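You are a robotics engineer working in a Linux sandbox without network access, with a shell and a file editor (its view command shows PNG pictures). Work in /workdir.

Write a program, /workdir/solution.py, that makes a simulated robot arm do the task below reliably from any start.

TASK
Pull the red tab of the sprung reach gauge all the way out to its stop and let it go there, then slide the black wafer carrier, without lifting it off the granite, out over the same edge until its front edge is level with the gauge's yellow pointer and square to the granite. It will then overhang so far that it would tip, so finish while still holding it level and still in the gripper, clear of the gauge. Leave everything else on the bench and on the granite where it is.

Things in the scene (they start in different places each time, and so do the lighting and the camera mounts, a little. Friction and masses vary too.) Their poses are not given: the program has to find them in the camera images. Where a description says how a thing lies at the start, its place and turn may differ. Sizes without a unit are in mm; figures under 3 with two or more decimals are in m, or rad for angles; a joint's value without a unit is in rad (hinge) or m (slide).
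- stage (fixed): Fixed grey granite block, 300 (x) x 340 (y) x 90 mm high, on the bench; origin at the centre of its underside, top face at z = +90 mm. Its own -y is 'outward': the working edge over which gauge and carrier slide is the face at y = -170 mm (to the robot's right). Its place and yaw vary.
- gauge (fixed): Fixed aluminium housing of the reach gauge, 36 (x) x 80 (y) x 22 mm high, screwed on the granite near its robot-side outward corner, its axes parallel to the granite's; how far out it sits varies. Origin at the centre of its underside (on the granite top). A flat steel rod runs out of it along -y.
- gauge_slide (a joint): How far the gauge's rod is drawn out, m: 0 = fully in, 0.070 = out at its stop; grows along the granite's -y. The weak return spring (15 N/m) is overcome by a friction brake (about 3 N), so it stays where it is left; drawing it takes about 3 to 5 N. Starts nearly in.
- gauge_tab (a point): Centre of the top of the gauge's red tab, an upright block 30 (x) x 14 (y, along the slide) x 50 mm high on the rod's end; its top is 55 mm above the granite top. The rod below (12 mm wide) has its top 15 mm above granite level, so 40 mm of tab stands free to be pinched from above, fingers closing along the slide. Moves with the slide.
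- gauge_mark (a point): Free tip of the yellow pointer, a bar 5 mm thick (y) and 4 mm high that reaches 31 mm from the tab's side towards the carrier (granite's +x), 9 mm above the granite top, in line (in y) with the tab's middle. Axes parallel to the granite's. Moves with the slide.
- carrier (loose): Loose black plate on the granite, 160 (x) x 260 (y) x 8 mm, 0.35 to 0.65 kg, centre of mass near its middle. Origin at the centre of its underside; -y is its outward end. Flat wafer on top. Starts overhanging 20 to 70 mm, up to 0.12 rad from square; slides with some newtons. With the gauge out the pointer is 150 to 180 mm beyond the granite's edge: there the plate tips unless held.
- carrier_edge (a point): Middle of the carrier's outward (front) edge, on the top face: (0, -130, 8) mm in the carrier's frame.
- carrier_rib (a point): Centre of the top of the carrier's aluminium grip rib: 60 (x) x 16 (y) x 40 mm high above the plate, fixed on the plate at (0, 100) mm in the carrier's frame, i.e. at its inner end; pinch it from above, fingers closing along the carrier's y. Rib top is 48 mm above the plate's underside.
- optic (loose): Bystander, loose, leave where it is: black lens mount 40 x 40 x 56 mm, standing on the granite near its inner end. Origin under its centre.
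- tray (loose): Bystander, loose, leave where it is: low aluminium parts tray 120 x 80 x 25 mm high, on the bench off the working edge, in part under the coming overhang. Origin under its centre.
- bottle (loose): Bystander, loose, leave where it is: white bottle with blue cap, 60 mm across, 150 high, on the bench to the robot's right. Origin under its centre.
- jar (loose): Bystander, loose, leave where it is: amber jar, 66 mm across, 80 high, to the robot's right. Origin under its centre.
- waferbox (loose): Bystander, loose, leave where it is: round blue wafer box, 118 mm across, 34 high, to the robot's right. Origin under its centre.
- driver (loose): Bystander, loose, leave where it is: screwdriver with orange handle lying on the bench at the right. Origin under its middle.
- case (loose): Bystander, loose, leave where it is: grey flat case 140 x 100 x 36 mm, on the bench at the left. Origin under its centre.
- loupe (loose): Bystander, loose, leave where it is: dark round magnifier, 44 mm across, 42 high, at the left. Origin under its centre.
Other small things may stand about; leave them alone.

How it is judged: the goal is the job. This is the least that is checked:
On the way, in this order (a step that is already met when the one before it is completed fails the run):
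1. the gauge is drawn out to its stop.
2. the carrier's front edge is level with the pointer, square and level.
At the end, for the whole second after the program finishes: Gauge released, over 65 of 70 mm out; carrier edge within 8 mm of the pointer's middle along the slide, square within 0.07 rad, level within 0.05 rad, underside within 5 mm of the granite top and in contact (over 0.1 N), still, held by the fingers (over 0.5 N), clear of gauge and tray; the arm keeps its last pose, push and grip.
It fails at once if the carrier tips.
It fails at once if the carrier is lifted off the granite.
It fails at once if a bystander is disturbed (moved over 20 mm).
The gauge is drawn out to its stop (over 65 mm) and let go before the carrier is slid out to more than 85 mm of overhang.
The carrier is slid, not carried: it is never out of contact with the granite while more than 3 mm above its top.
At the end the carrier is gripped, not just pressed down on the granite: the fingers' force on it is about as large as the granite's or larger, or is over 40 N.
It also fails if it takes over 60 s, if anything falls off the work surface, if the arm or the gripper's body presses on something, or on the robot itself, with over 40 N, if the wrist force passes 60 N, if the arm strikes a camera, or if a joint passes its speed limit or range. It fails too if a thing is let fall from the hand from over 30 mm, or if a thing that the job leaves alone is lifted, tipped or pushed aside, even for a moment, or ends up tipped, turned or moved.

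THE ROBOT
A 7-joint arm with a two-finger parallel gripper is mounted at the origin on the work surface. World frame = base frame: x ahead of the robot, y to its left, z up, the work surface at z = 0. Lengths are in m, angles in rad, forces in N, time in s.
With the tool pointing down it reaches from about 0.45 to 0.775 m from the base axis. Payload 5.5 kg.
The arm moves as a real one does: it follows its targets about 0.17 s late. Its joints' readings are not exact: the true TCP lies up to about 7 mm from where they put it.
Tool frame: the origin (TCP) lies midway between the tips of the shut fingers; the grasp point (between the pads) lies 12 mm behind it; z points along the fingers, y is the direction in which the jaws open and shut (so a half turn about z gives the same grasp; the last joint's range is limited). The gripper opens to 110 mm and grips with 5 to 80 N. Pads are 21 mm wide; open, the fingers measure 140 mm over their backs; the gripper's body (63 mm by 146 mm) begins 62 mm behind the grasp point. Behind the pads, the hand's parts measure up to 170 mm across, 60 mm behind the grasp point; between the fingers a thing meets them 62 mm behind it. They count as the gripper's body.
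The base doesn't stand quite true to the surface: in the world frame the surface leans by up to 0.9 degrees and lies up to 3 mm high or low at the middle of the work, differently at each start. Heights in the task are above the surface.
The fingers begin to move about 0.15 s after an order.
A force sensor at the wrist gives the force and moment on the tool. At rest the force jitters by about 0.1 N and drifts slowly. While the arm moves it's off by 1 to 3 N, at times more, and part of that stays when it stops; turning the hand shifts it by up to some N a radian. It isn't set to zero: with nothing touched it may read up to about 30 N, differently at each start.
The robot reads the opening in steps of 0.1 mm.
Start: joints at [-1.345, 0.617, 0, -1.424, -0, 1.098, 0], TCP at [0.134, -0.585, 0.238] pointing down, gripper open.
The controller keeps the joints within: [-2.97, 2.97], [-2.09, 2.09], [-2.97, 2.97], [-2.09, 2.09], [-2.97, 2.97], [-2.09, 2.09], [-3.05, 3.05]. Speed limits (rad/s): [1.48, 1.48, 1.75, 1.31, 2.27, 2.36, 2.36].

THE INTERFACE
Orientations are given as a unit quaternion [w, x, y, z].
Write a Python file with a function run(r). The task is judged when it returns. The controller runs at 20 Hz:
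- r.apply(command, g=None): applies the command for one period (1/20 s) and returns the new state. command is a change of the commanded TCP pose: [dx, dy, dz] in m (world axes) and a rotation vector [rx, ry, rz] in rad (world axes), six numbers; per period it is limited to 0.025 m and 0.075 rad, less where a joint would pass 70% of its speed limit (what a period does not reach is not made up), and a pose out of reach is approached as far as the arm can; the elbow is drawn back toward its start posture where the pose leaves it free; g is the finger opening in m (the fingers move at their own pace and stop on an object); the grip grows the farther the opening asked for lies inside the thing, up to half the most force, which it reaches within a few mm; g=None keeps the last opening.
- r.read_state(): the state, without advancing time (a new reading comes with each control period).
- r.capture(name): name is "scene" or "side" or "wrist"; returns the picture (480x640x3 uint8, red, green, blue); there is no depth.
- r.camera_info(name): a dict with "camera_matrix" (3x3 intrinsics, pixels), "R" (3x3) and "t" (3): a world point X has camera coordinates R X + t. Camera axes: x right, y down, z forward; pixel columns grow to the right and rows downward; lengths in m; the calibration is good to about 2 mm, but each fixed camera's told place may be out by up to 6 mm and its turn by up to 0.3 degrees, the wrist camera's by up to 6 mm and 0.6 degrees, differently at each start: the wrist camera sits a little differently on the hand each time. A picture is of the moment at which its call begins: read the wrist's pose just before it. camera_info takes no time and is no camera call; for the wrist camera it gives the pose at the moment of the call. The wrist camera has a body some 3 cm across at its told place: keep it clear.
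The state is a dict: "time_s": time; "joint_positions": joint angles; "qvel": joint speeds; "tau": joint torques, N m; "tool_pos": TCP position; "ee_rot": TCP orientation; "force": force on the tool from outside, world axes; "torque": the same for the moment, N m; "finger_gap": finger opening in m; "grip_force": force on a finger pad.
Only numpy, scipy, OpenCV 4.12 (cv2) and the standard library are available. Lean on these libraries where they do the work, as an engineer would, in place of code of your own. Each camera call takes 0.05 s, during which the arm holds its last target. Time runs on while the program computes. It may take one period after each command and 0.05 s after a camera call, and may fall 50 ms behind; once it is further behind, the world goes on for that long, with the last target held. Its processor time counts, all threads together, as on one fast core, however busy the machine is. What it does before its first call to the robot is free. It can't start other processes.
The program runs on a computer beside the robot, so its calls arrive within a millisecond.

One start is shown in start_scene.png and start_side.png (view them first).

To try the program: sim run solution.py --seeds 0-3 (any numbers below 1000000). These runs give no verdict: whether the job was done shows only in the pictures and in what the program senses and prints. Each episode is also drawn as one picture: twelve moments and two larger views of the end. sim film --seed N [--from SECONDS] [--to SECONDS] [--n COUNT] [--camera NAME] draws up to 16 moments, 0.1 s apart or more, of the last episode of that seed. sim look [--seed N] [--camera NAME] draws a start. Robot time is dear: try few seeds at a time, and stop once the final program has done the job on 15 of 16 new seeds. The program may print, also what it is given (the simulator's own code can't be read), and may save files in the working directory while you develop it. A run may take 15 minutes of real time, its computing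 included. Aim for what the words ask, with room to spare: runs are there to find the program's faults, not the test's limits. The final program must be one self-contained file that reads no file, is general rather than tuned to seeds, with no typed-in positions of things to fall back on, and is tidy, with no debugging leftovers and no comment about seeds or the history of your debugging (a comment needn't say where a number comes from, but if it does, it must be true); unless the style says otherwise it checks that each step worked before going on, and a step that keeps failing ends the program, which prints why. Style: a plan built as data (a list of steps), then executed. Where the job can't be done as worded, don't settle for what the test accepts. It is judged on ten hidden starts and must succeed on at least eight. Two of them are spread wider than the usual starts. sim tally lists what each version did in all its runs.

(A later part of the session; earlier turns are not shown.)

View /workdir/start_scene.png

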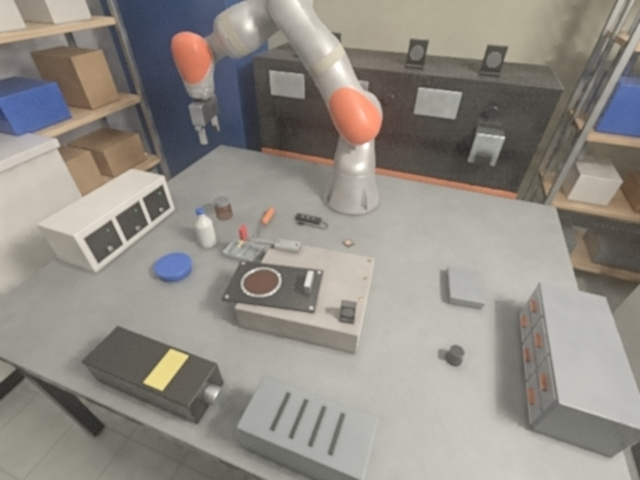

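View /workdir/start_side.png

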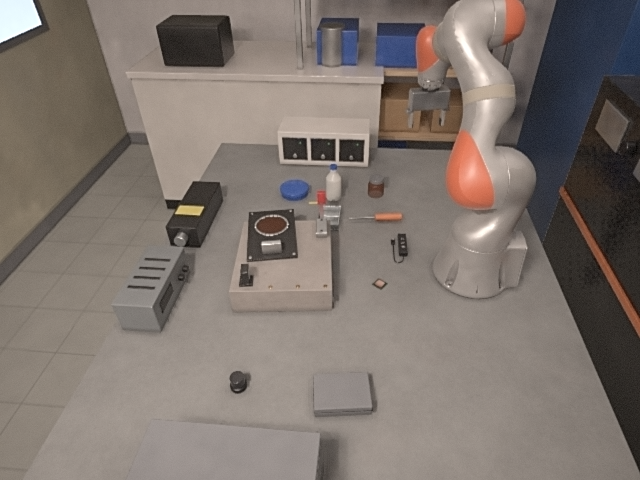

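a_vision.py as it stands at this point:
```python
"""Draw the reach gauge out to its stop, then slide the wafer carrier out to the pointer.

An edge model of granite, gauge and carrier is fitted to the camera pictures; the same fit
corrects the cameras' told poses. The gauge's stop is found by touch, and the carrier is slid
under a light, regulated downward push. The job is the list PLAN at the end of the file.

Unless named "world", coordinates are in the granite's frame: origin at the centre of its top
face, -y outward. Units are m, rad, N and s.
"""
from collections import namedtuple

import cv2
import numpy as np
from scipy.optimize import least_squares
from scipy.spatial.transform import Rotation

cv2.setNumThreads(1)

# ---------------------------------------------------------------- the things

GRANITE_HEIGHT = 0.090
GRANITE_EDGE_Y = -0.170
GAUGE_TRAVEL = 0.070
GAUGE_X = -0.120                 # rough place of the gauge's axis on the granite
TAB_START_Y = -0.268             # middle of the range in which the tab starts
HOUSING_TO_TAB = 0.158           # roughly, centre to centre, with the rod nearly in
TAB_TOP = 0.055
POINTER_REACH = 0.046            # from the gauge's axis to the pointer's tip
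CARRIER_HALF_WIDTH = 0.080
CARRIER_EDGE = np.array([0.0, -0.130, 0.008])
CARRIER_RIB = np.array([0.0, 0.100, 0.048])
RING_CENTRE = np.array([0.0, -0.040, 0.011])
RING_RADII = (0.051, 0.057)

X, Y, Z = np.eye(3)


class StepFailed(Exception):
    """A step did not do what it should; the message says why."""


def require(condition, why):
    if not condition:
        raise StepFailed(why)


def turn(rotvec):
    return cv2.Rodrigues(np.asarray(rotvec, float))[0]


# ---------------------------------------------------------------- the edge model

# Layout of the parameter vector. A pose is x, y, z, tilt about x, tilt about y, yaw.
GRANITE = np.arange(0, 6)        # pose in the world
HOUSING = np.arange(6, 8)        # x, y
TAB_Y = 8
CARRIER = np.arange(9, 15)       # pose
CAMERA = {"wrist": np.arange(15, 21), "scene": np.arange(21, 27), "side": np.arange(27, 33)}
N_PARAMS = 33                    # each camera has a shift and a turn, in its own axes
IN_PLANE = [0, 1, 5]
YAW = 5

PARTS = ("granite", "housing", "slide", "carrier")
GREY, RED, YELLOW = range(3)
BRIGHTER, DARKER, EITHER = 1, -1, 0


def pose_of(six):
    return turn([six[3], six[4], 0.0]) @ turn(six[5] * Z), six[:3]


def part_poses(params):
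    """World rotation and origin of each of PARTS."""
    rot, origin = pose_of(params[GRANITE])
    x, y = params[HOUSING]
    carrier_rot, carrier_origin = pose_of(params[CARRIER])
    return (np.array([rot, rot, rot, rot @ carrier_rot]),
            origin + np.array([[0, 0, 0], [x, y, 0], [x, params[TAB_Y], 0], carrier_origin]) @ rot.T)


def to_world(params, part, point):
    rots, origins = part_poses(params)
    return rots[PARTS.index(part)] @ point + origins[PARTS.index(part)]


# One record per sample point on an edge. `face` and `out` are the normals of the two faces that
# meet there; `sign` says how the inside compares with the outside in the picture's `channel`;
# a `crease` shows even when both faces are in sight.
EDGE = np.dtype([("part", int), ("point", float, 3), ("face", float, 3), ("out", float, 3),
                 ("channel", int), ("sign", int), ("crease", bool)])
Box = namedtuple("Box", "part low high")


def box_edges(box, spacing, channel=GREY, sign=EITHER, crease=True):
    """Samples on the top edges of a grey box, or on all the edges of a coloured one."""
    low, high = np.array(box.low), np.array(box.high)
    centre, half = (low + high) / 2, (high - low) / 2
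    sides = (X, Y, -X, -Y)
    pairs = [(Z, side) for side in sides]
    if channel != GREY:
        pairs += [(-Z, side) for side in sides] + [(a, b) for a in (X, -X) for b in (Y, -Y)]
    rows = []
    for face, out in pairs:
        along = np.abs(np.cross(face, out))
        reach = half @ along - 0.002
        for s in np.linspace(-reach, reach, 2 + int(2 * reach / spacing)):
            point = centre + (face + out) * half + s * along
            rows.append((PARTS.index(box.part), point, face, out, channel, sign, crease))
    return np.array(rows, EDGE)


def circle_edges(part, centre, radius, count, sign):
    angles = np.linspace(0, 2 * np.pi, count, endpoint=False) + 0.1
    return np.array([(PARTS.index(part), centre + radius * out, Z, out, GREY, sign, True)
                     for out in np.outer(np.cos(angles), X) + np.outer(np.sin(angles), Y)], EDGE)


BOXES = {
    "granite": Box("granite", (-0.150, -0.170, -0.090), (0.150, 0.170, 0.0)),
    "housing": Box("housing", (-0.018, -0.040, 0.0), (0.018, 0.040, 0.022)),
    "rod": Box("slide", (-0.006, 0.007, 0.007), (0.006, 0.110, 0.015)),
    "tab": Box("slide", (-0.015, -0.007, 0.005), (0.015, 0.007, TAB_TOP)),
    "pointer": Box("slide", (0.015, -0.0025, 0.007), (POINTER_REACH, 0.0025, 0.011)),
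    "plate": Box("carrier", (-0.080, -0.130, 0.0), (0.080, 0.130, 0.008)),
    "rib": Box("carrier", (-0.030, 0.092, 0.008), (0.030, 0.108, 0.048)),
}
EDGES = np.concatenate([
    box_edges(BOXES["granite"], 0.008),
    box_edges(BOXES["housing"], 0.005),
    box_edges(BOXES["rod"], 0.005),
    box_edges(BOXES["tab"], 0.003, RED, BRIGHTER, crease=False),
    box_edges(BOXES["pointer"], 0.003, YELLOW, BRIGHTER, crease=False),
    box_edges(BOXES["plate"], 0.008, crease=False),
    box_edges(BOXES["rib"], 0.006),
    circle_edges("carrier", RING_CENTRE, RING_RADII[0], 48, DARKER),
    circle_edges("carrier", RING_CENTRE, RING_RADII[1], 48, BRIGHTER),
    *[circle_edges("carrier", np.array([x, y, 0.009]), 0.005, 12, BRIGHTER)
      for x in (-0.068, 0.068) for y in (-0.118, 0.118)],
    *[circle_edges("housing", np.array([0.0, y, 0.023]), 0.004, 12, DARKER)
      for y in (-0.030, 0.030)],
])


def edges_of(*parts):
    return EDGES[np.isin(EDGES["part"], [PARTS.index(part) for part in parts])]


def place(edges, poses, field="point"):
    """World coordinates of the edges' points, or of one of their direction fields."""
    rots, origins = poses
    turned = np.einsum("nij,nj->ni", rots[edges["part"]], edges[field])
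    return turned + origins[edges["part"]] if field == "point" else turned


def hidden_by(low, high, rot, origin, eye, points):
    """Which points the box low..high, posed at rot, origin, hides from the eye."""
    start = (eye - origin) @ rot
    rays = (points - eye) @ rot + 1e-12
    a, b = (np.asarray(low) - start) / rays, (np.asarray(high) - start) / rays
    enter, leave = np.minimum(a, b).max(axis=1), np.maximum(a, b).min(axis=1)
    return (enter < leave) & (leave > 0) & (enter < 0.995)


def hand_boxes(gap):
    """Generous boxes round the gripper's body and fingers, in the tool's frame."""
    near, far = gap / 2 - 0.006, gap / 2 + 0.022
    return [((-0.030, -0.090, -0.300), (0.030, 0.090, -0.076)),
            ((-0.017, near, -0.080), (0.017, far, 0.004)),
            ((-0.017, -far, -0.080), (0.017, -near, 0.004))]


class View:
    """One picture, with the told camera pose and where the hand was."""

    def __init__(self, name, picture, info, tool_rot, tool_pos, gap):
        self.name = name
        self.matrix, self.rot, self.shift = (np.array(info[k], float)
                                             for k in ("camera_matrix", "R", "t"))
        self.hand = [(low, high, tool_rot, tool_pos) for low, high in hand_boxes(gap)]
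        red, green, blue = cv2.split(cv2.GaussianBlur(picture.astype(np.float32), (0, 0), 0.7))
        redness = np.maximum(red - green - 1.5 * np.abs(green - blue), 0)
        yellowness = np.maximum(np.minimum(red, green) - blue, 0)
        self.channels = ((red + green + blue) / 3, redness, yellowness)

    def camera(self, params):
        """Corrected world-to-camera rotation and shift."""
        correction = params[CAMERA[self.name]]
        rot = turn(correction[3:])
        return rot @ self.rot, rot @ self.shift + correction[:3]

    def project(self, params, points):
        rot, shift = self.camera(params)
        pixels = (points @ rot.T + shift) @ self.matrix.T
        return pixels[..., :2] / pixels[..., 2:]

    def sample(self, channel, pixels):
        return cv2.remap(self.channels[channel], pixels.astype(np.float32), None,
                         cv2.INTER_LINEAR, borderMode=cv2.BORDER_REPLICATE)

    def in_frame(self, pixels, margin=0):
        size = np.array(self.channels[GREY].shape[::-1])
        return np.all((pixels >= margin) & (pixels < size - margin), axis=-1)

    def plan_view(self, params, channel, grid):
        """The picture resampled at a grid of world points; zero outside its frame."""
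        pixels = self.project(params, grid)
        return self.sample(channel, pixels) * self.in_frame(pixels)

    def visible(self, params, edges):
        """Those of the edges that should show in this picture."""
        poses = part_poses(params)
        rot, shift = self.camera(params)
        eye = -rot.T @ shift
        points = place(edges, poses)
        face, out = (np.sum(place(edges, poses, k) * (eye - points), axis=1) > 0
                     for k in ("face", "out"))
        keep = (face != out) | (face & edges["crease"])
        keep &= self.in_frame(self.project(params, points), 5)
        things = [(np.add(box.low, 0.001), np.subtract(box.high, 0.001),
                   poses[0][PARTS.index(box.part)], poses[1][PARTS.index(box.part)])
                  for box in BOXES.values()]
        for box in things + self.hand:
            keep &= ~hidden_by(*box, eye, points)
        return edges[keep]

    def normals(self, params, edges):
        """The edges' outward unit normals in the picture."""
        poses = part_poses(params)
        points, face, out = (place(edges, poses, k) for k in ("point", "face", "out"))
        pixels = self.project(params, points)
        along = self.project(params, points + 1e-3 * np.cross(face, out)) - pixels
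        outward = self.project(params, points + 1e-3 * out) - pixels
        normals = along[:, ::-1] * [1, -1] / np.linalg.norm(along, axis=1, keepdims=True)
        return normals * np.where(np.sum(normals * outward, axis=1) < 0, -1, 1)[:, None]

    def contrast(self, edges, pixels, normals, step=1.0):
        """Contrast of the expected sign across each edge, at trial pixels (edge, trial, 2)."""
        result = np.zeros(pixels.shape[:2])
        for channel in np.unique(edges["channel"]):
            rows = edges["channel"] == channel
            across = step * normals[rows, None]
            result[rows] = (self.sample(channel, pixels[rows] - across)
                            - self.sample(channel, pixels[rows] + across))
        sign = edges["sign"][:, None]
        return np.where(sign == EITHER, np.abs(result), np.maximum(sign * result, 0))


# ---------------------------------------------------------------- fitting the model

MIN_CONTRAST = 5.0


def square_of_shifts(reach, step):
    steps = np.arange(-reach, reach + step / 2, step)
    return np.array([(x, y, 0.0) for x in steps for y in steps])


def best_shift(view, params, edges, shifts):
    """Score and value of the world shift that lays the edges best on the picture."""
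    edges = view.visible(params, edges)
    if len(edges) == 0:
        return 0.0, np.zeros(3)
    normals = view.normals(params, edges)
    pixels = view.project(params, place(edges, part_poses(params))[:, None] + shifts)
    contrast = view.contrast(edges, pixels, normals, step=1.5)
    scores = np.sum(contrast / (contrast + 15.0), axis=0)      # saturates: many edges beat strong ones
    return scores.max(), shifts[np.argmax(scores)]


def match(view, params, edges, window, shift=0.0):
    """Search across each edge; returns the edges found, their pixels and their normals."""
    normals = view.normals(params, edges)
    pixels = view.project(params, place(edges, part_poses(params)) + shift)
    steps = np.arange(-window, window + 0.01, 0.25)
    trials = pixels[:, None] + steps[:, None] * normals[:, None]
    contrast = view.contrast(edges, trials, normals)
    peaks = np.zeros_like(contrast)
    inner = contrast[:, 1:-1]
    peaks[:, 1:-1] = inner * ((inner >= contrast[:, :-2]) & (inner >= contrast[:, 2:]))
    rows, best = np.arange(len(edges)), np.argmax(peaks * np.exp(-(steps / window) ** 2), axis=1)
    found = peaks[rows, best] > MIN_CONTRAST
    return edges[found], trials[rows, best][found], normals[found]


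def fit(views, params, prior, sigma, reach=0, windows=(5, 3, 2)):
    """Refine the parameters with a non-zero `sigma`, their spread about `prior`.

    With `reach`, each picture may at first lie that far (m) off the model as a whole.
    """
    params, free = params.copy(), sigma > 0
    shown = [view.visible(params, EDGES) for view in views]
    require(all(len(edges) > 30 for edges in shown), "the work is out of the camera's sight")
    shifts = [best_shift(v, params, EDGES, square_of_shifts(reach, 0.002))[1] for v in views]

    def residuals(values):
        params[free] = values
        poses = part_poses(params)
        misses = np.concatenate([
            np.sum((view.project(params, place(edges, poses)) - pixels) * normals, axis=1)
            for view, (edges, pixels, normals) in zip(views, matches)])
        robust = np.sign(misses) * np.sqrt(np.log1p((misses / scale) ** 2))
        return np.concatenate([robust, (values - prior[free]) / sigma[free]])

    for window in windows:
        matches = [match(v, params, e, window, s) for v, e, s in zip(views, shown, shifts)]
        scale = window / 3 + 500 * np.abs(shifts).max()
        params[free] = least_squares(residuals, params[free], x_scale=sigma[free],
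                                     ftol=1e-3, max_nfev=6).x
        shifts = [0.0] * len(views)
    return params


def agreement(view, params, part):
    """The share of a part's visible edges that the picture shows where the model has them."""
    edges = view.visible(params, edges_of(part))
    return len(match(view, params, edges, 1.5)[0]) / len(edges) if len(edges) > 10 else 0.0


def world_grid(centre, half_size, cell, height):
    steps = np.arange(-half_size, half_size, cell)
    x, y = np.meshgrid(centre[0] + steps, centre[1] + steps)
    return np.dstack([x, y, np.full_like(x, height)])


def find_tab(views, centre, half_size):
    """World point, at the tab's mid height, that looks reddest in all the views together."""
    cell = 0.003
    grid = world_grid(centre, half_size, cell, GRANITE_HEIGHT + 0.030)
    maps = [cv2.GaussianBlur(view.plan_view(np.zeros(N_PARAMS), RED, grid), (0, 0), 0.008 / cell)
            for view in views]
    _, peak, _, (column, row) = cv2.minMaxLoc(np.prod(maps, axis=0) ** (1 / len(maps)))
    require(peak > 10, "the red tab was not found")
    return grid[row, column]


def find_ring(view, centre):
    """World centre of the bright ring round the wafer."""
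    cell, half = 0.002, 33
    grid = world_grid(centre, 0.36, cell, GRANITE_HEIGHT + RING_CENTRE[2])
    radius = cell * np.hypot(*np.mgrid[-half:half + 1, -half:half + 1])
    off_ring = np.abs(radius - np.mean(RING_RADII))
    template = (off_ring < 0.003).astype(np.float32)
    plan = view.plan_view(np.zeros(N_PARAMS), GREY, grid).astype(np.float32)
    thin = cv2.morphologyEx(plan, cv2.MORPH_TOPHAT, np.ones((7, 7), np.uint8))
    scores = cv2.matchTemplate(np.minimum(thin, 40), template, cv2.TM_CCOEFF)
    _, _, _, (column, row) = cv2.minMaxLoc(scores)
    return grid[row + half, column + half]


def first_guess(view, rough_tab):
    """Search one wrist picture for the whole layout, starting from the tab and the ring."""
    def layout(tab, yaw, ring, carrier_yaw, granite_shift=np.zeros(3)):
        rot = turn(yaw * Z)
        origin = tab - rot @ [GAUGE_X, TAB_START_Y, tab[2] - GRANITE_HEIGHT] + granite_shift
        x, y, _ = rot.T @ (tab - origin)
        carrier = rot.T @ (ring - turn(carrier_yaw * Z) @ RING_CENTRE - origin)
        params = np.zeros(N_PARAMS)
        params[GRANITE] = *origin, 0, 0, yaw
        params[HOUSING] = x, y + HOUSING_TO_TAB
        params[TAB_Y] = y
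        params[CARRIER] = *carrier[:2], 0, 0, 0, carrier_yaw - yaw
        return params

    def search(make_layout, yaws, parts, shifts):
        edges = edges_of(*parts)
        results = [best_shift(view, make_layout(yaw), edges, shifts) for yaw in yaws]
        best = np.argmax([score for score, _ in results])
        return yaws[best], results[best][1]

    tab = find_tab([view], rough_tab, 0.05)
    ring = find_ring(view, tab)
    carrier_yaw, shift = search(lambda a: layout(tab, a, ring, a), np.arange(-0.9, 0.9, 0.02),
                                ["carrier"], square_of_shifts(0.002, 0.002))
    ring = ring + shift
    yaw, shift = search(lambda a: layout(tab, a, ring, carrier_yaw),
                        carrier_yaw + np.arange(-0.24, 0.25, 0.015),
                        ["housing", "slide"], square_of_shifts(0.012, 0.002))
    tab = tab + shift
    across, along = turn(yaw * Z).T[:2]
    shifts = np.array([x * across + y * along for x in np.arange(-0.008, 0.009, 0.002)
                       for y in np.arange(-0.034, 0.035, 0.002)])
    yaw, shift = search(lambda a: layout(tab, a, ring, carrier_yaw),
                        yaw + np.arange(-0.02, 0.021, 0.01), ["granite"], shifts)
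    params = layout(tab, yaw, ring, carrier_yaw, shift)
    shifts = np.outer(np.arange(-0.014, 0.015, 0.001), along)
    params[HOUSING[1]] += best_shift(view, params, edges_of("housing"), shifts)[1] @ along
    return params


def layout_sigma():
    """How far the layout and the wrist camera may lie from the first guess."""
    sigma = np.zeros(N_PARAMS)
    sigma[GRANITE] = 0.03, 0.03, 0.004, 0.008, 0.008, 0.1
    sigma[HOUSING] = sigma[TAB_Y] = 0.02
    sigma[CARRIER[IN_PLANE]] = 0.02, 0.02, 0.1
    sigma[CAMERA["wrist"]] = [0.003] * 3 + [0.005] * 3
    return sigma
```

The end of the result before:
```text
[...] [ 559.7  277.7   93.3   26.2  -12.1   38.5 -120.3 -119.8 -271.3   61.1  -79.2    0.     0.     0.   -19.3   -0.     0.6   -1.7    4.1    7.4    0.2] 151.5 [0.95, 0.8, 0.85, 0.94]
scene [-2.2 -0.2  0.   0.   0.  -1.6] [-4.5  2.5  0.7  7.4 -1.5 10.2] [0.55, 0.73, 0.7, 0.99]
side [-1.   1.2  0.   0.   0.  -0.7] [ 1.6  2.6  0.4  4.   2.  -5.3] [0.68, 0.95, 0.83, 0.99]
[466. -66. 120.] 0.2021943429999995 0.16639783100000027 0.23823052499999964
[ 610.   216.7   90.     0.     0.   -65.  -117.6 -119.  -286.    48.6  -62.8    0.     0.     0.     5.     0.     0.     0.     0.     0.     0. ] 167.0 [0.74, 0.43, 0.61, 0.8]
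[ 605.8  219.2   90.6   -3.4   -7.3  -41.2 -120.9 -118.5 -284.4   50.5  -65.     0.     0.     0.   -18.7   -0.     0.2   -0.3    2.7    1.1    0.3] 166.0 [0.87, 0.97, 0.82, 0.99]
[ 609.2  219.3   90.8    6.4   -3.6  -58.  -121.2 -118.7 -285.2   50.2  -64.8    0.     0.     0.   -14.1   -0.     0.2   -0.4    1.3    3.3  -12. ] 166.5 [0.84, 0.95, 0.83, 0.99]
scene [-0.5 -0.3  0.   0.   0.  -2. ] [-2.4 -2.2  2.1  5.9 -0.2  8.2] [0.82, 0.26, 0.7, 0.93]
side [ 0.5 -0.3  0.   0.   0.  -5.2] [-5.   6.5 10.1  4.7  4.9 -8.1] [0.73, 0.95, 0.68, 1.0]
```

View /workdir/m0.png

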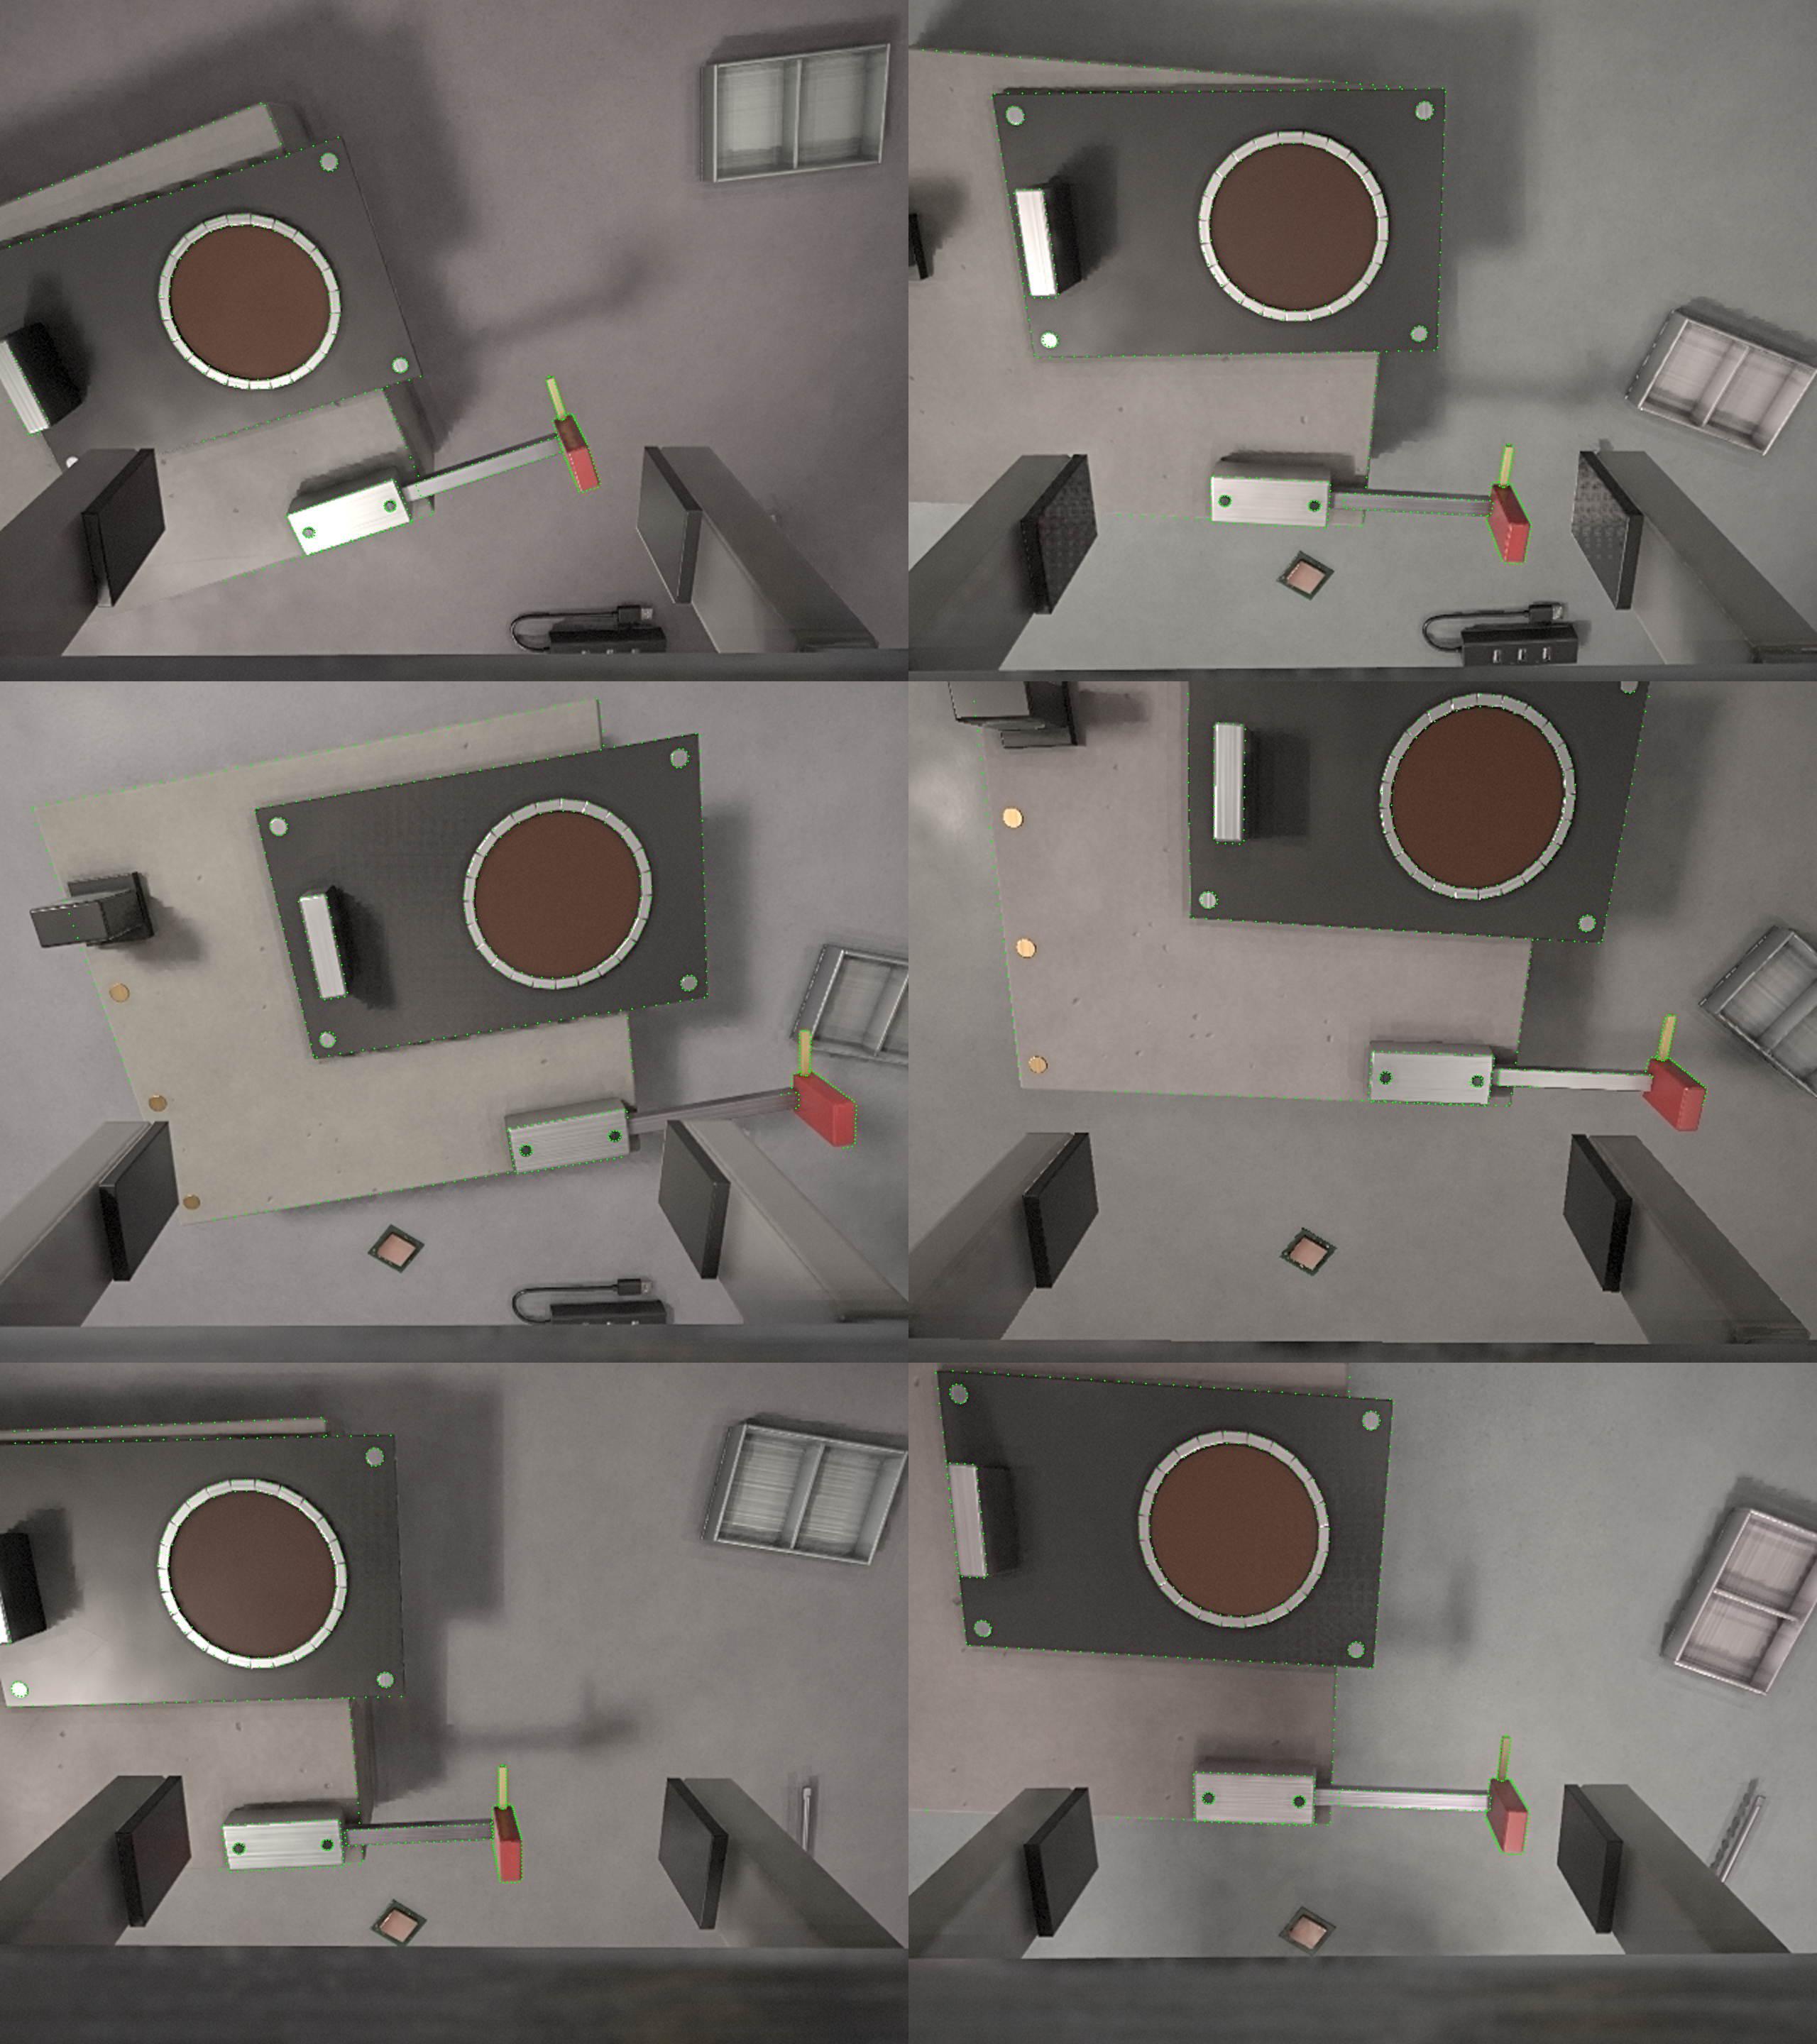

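```bash
cd /workdir; sed -i 's/^TAB_START_Y = -0.268 /TAB_START_Y = -0.274 /; s/np.arange(-0.034, 0.035, 0.002)/np.arange(-0.040, 0.041, 0.002)/; s/np.arange(-0.014, 0.015, 0.001)/np.arange(-0.018, 0.019, 0.001)/' a_vision.py
cat > b_motion.py <<'E'


# ---------------------------------------------------------------- the arm

PERIOD = 0.05
POINTING_DOWN = np.diag([-1.0, 1.0, -1.0])       # jaws along y, wrist camera on the +x side
FULLY_OPEN = 0.110
BUMP_FORCE = 20.0


def ease(duration):
    """Progress from 0 to 1, one value a period, with a peak rate 1.5 times the mean."""
    u = np.linspace(0, 1, max(int(np.ceil(duration / PERIOD)), 4) + 1)[1:]
    return u * u * (3 - 2 * u)


def rotvec_between(start, end):
    return Rotation.from_matrix(end @ start.T).as_rotvec()


class Arm:
    """Absolute world targets on top of the robot's incremental commands."""

    def __init__(self, robot):
        self.robot = robot
        self.state = robot.read_state()
        self.target_pos, self.target_rot = self.pos, self.rot
        self.force_zero = np.array(self.state["force"])

    @property
    def pos(self):
        return np.array(self.state["tool_pos"])

    @property
    def rot(self):
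        return Rotation.from_quat(np.roll(self.state["ee_rot"], -1)).as_matrix()

    @property
    def force(self):
        return self.state["force"] - self.force_zero

    def step(self, pos=None, rot=None, gap=None):
        pos = self.target_pos if pos is None else pos
        rot = self.target_rot if rot is None else rot
        command = np.concatenate([pos - self.target_pos, rotvec_between(self.target_rot, rot)])
        self.state = self.robot.apply(command, gap)
        self.target_pos, self.target_rot = pos, rot

    def wait(self, duration):
        """Hold the target; returns the mean force meanwhile."""
        forces = []
        for _ in range(round(duration / PERIOD)):
            self.step()
            forces.append(self.force)
        return np.mean(forces, axis=0)

    def tare(self):
        self.force_zero = self.force_zero + self.wait(0.25)

    def settle(self):
        self.wait(0.2)
        for _ in range(20):
            if np.abs(self.state["qvel"]).max() < 0.004:
                return
            self.step()

    def path(self, pos, rot, duration):
        """Poses, one a period, on the straight way from the present target."""
        start_pos, start_rot = self.target_pos, self.target_rot
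        spin = rotvec_between(start_rot, rot)
        return [(start_pos + u * (pos - start_pos), turn(u * spin) @ start_rot)
                for u in ease(duration)]

    def move(self, pos, rot, speed=0.35, gap=None, guarded=False):
        """Move through free space; a guarded move backs off and fails if it meets anything."""
        for _ in range(3):
            duration = 1.5 * max(np.linalg.norm(pos - self.target_pos) / speed,
                                 np.linalg.norm(rotvec_between(self.target_rot, rot)) / 1.3, 0.3)
            for pose in self.path(pos, rot, duration):
                self.step(*pose, gap)
                if guarded and np.linalg.norm(self.force) > BUMP_FORCE:
                    self.step(self.pos + 0.003 * Z)
                    raise StepFailed("the hand met something on its way")
            self.settle()
            if (np.linalg.norm(self.pos - pos) < 0.002
                    and np.linalg.norm(rotvec_between(self.rot, rot)) < 0.01):
                return
            self.target_pos, self.target_rot = self.pos, self.rot    # a command was cut short
        raise StepFailed(f"the arm cannot reach {np.round(pos, 3)}")

    def set_gap(self, gap, speed):
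        start = self.state["finger_gap"]
        for value in np.linspace(start, gap, 2 + int(abs(gap - start) / speed / PERIOD))[1:]:
            self.step(gap=value)
        self.wait(0.35)

    def grips(self, thickness):
        return abs(self.state["finger_gap"] - thickness) < 0.004 and self.state["grip_force"] > 10

    def look(self, camera):
        self.state = self.robot.read_state()
        info = self.robot.camera_info(camera)
        return View(camera, self.robot.capture(camera), info,
                    self.rot, self.pos, self.state["finger_gap"])


# ---------------------------------------------------------------- the job

SURVEY_HEIGHT = 0.30             # of the fingertips over the granite
TRAVEL_HEIGHT = 0.12             # clears the optic, the tab and the bottle
PINCH_GAP = 0.046
PINCH_DEPTH = 0.026              # of the fingertips below the top of the tab or rib
TAB_THICKNESS, RIB_THICKNESS = 0.014, 0.016
STOP_FORCE = 12.0                # well over the 3 to 5 N that drawing the gauge takes
PRESS_FORCE = 8.0                # keeps the carrier down on the granite
YIELD_RATE = 0.00015             # m/s by which the hand gives way, per N of force error
POINTER_CLEARANCE = 0.020


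class Job:
    """The steps' actions and checks, and what they learn about the scene."""

    def __init__(self, robot):
        self.arm = Arm(robot)
        self.params = None
        self.rough_tab = None
        self.views = []
        self.looks = 0
        self.tab_at_stop = None
        self.stop_force = 0.0
        self.rib_goal = None
        self.errors = None

    # Frames

    @property
    def axes(self):
        return pose_of(self.params[GRANITE])[0]

    def world(self, point):
        return to_world(self.params, "granite", np.asarray(point))

    def local(self, world_point):
        return (world_point - self.params[GRANITE[:3]]) @ self.axes

    def hand_rot(self, yaw=0.0):
        return self.axes @ turn(yaw * Z) @ POINTING_DOWN

    def rise(self):
        x, y, z = self.local(self.arm.target_pos)
        if z < TRAVEL_HEIGHT - 0.005:
            self.arm.move(self.world([x, y, TRAVEL_HEIGHT]), self.arm.target_rot, speed=0.2)

    # Looking

    def spot_tab(self):
        views = [self.arm.look("scene"), self.arm.look("side")]
        self.rough_tab = find_tab(views, centre=(0.55, 0.0), half_size=0.45)

    def find_layout(self):
        """Look down from beside the tab; each new attempt looks from a different place."""
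        aside = [(0.11, 0.12), (0.08, 0.07), (0.14, 0.16)][self.looks % 3]
        self.looks += 1
        self.arm.move(np.append(self.rough_tab[:2] + aside, GRANITE_HEIGHT + SURVEY_HEIGHT),
                      POINTING_DOWN, gap=FULLY_OPEN)
        self.views = [self.arm.look("wrist")]
        self.prior = first_guess(self.views[0], self.rough_tab)
        self.params = fit(self.views, self.prior, self.prior, layout_sigma(), windows=(8, 5, 3, 2))

    def add_view(self, point, yaw):
        """Fit one more wrist picture; turning the hand reveals how the camera sits on it."""
        self.arm.move(self.world(point), self.hand_rot(yaw))
        self.views.append(self.arm.look("wrist"))
        self.params = fit(self.views, self.params, self.prior, layout_sigma(), reach=0.022)

    def check_layout(self):
        for part, least in ("carrier", 0.65), ("slide", 0.55), ("housing", 0.4):
            share = max(agreement(view, self.params, part) for view in self.views[-2:])
            require(share > least, f"only {share:.0%} of the {part}'s edges fit the pictures")
        require(abs(self.params[CARRIER[YAW]]) < 0.25, "carrier and granite disagree in yaw")

    # Pinching

    def pinch(self, top, yaw, thickness):
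        """Come down over the point `top` and close the fingers on what stands below it."""
        arm = self.arm
        if arm.state["finger_gap"] < PINCH_GAP - 0.005:
            arm.set_gap(PINCH_GAP, speed=0.08)
        self.rise()
        arm.move(self.world([*top[:2], TRAVEL_HEIGHT]), self.hand_rot(yaw), gap=PINCH_GAP)
        arm.tare()
        arm.move(self.world(top - PINCH_DEPTH * Z), self.hand_rot(yaw), speed=0.08, guarded=True)
        arm.tare()
        arm.set_gap(thickness - 0.008, speed=0.04)

    def pinch_tab(self):
        outward_bias = 0.001     # the tab can give way outward, but may be at its inner stop
        top = np.array([self.params[HOUSING[0]], self.params[TAB_Y] - outward_bias, TAB_TOP])
        self.pinch(top, 0.0, TAB_THICKNESS)

    def pinch_rib(self):
        top = self.local(to_world(self.params, "carrier", CARRIER_RIB))
        self.pinch(top, self.params[CARRIER[YAW]], RIB_THICKNESS)

    def check_grip(self, thickness):
        state = self.arm.state
        require(self.arm.grips(thickness), f"bad grip: {1000 * state['finger_gap']:.1f} mm open, "
                                           f"{state['grip_force']:.0f} N")

    # The gauge

    def draw_gauge(self):
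        """Pull outward, giving way sideways, until the stop pushes back."""
        arm = self.arm
        speed = 0.0
        while True:
            force = arm.force @ self.axes
            drawn = self.params[TAB_Y] - self.local(arm.target_pos)[1]
            if force[1] > STOP_FORCE or drawn > GAUGE_TRAVEL + 0.010:
                break
            speed = min(speed + 0.005, 0.030 if drawn < 0.040 else 0.010)
            velocity = [YIELD_RATE * force[0], -speed, YIELD_RATE * force[2]]
            arm.step(arm.target_pos + self.axes @ velocity * PERIOD)
        self.stop_force = arm.wait(0.3) @ self.axes[:, 1]
        for _ in range(40):
            if arm.force @ self.axes[:, 1] < STOP_FORCE / 2:
                break
            arm.step(arm.target_pos + self.axes[:, 1] * 0.003 * PERIOD)
        arm.wait(0.2)
        self.tab_at_stop = self.local(arm.pos)[1]

    def check_stop(self):
        self.check_grip(TAB_THICKNESS)
        require(self.stop_force > 0.7 * STOP_FORCE, "the gauge's stop was not felt")

    def release_tab(self):
        self.arm.set_gap(PINCH_GAP, speed=0.06)
        self.rise()

    def check_released(self):
        require(self.arm.state["finger_gap"] > PINCH_GAP - 0.005, "the fingers did not open")

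    def inspect_gauge(self):
        """See the drawn gauge and the carrier together in one picture."""
        self.arm.move(self.world([0.0, -0.19, SURVEY_HEIGHT]), self.hand_rot(), gap=FULLY_OPEN)
        self.views = [self.arm.look("wrist")]
        guess = self.params.copy()
        guess[TAB_Y] = self.tab_at_stop
        sigma = np.zeros(N_PARAMS)
        sigma[TAB_Y] = 0.01
        sigma[CARRIER[IN_PLANE]] = 0.001, 0.001, 0.005
        sigma[CAMERA["wrist"]] = 0.002
        seen = fit(self.views, guess, guess, sigma, reach=0.006)
        self.seen = seen
        self.params[TAB_Y] = seen[TAB_Y]

    def check_gauge(self):
        require(agreement(self.views[0], self.seen, "slide") > 0.5, "the tab is not where it was left")
        print("stop: felt %.1f seen %.1f housing-tab %.1f" % (self.tab_at_stop*1e3, self.params[TAB_Y]*1e3, (self.params[HOUSING[1]]-self.params[TAB_Y])*1e3))

    # The carrier

    def pressing_step(self, pos, rot):
        """One period towards pos, with the height set by the downward push instead."""
        arm = self.arm
        up = self.axes[:, 2]
        require(np.linalg.norm(arm.force) < 35, "the carrier met something")
        self.check_grip(RIB_THICKNESS)
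        lift = (arm.target_pos - pos) @ up + YIELD_RATE * (arm.force @ up - PRESS_FORCE) * PERIOD
        arm.step(pos + lift * up, rot)

    def press(self, duration=1.0):
        for _ in range(round(duration / PERIOD)):
            self.pressing_step(self.arm.target_pos, self.arm.target_rot)

    def check_pressed(self):
        push = self.arm.wait(0.15) @ self.axes[:, 2]
        require(0.4 * PRESS_FORCE < push < 2 * PRESS_FORCE, f"the downward push is {push:.1f} N")

    def slide_to(self, x, y, yaw, speed=0.04):
        arm = self.arm
        pos = self.world([x, y, self.local(arm.target_pos)[2]])
        rot = self.hand_rot(yaw)
        duration = 1.5 * max(np.linalg.norm(pos - arm.target_pos) / speed,
                             np.linalg.norm(rotvec_between(arm.target_rot, rot)) / 0.15, 0.3)
        for pose in arm.path(pos, rot, duration):
            self.pressing_step(*pose)

    def slide_out(self):
        """Square the carrier up over the first stretch, then push it straight out."""
        x, y, _ = self.local(self.arm.target_pos)
        x = max(x, self.params[HOUSING[0]] + POINTER_REACH + POINTER_CLEARANCE + CARRIER_HALF_WIDTH)
        goal_y = self.tab_at_stop + CARRIER_RIB[1] - CARRIER_EDGE[1]
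        self.slide_to(x, y - 0.025, 0.0)
        self.slide_to(x, goal_y, 0.0)
        self.press(0.5)

    def measure_carrier(self):
        views = [self.arm.look(name) for name in ("scene", "side", "wrist")]
        guess = self.params.copy()
        guess[CARRIER] = *(self.local(self.arm.pos) - CARRIER_RIB)[:2], 0, 0, 0, 0
        sigma = np.zeros(N_PARAMS)
        sigma[CARRIER] = 0.01, 0.01, 0.003, 0.02, 0.02, 0.05
        sigma[CAMERA["scene"]] = sigma[CAMERA["side"]] = 0.004
        sigma[CAMERA["wrist"]] = 0.002
        seen = fit(views, guess, guess, sigma, reach=0.014, windows=(3, 2, 2))
        edge = self.local(to_world(seen, "carrier", CARRIER_EDGE))
        print("edge err", (edge[1]-seen[TAB_Y])*1e3, seen[CARRIER]*1e3, [agreement(v,seen,"carrier") for v in views])


Step = namedtuple("Step", "name action check attempts", defaults=(None, 1))

PLAN = [
    Step("spot the red tab", Job.spot_tab, attempts=3),
    Step("find granite, gauge and carrier", Job.find_layout, Job.check_layout, 3),
    Step("look with the hand turned", lambda job: job.add_view((0.0, -0.10, 0.28), -np.pi / 2), Job.check_layout, 2),
    Step("look closely at the gauge", lambda job: job.add_view((-0.07, -0.19, 0.20), 0.0), Job.check_layout, 2),
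    Step("pinch the tab", Job.pinch_tab, lambda job: job.check_grip(TAB_THICKNESS), 2),
    Step("draw the gauge to its stop", Job.draw_gauge, Job.check_stop, 2),
    Step("let the tab go", Job.release_tab, Job.check_released, 2),
    Step("see that the gauge stayed out", Job.inspect_gauge, Job.check_gauge, 2),
    Step("pinch the rib", Job.pinch_rib, lambda job: job.check_grip(RIB_THICKNESS), 2),
    Step("press the carrier down", Job.press, Job.check_pressed, 4),
    Step("slide the carrier out", Job.slide_out, Job.check_pressed),
    Step("measure", Job.measure_carrier),
]


def run(r):
    job = Job(r)
    for step in PLAN:
        for attempt in range(1, step.attempts + 1):
            try:
                step.action(job)
                if step.check:
                    step.check(job)
                break
            except StepFailed as why:
                print(f"{step.name}, attempt {attempt} of {step.attempts}: {why}")
        else:
            print(f"Stopped: could not {step.name}.")
            return
        print(f"{job.arm.state['time_s']:5.1f} s  done: {step.name}")
E
cat > c_rec.py <<'E'

import pickle, os
_run=run
class Rec:
    def __init__(s,r): s.r=r; s.log=[]; s.pics=[]; s.job=None
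    def apply(s,c,g=None):
        st=s.r.apply(c,g); s.log.append((st,np.array(c),g,s.job.arm.force_zero.copy())); return st
    def read_state(s): return s.r.read_state()
    def camera_info(s,n): return s.r.camera_info(n)
    def capture(s,n):
        st=s.r.read_state(); c=s.r.camera_info(n); im=s.r.capture(n); s.pics.append((n,st,c,im)); return im
_init=Job.__init__
def _i(self,robot): robot.job=self; _init(self,robot)
Job.__init__=_i
def run(r):
    np.set_printoptions(precision=1,suppress=True,linewidth=200)
    R=Rec(r)
    try: _run(R)
    finally:
        p=R.job.params
        if p is not None: print(p[:21]*1e3)
        for i in range(20): R.apply(np.zeros(6))
        pickle.dump((R.log,R.pics,p),open('e/r%03d.pk'%len(os.listdir('e')),'wb'))
E
mkdir -p e; cat > mk.sh <<'E'
cat a_vision.py b_motion.py > solution.py; cat solution.py c_rec.py > dev.py
E
sh mk.sh; sim run dev.py --seeds 0-1
```

```text
seed 0: ran (42.01 s, 0.51 s of it while the program computed)
  peaks (forces smoothed over 0.04 s; joint_speed as a share of its limit): {'wrist_N': 35.43, 'joint_speed': 0.6}
  printed:
      0.1 s  done: spot the red tab
      4.6 s  done: find granite, gauge and carrier
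      8.0 s  done: look with the hand turned
     11.2 s  done: look closely at the gauge
     16.3 s  done: pinch the tab
     21.3 s  done: draw the gauge to its stop
     23.3 s  done: let the tab go
    stop: felt -324.7 seen -325.5 housing-tab 222.0
     25.6 s  done: see that the gauge stayed out
     33.0 s  done: pinch the rib
     34.2 s  done: press the carrier down
     39.5 s  done: slide the carrier out
    edge err 1.3992036950393194 [  52.9 -194.    -1.3    5.7   17.8    0.6] [0.888235294117647, 0.9646017699115044, 0.9871794871794872]
     39.6 s  done: measure
    [ 566.5  192.4   95.8    6.8  -24.5  -69.4 -120.1 -103.5 -325.5   59.7  -71.1    0.     0.     0.    81.1    3.3    6.7   -0.7    5.3   -7.5   -1.5]
seed 1: ran (42.33 s, 0.48 s of it while the program computed)
  peaks (forces smoothed over 0.04 s; joint_speed as a share of its limit): {'wrist_N': 31.7, 'joint_speed': 0.58}
  printed:
      0.1 s  done: spot the red tab
      4.8 s  done: find granite, gauge and carrier
      6.9 s  done: look with the hand turned
     10.1 s  done: look closely at the gauge
     16.0 s  done: pinch the tab
     21.1 s  done: draw the gauge to its stop
     23.1 s  done: let the tab go
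    stop: felt -340.2 seen -339.6 housing-tab 222.2
     25.5 s  done: see that the gauge stayed out
     32.9 s  done: pinch the rib
     34.0 s  done: press the carrier down
     39.8 s  done: slide the carrier out
    edge err -0.6860350570677132 [  45.9 -210.3   -0.2    6.4   22.9   -7.2] [0.9473684210526315, 0.9401709401709402, 0.6493506493506493]
     39.9 s  done: measure
    [ 497.6  254.5   91.2    3.3  -28.6  342.  -120.4 -117.5 -339.6   42.1  -74.2    0.     0.     0.   -48.9   -3.1    1.5    1.4   -4.5   -1.1   -9.9]
seed 0 drawn, picture: /workdir/pics/film_9_0.png
seed 1 drawn, picture: /workdir/pics/film_9_1.png
2 run
```

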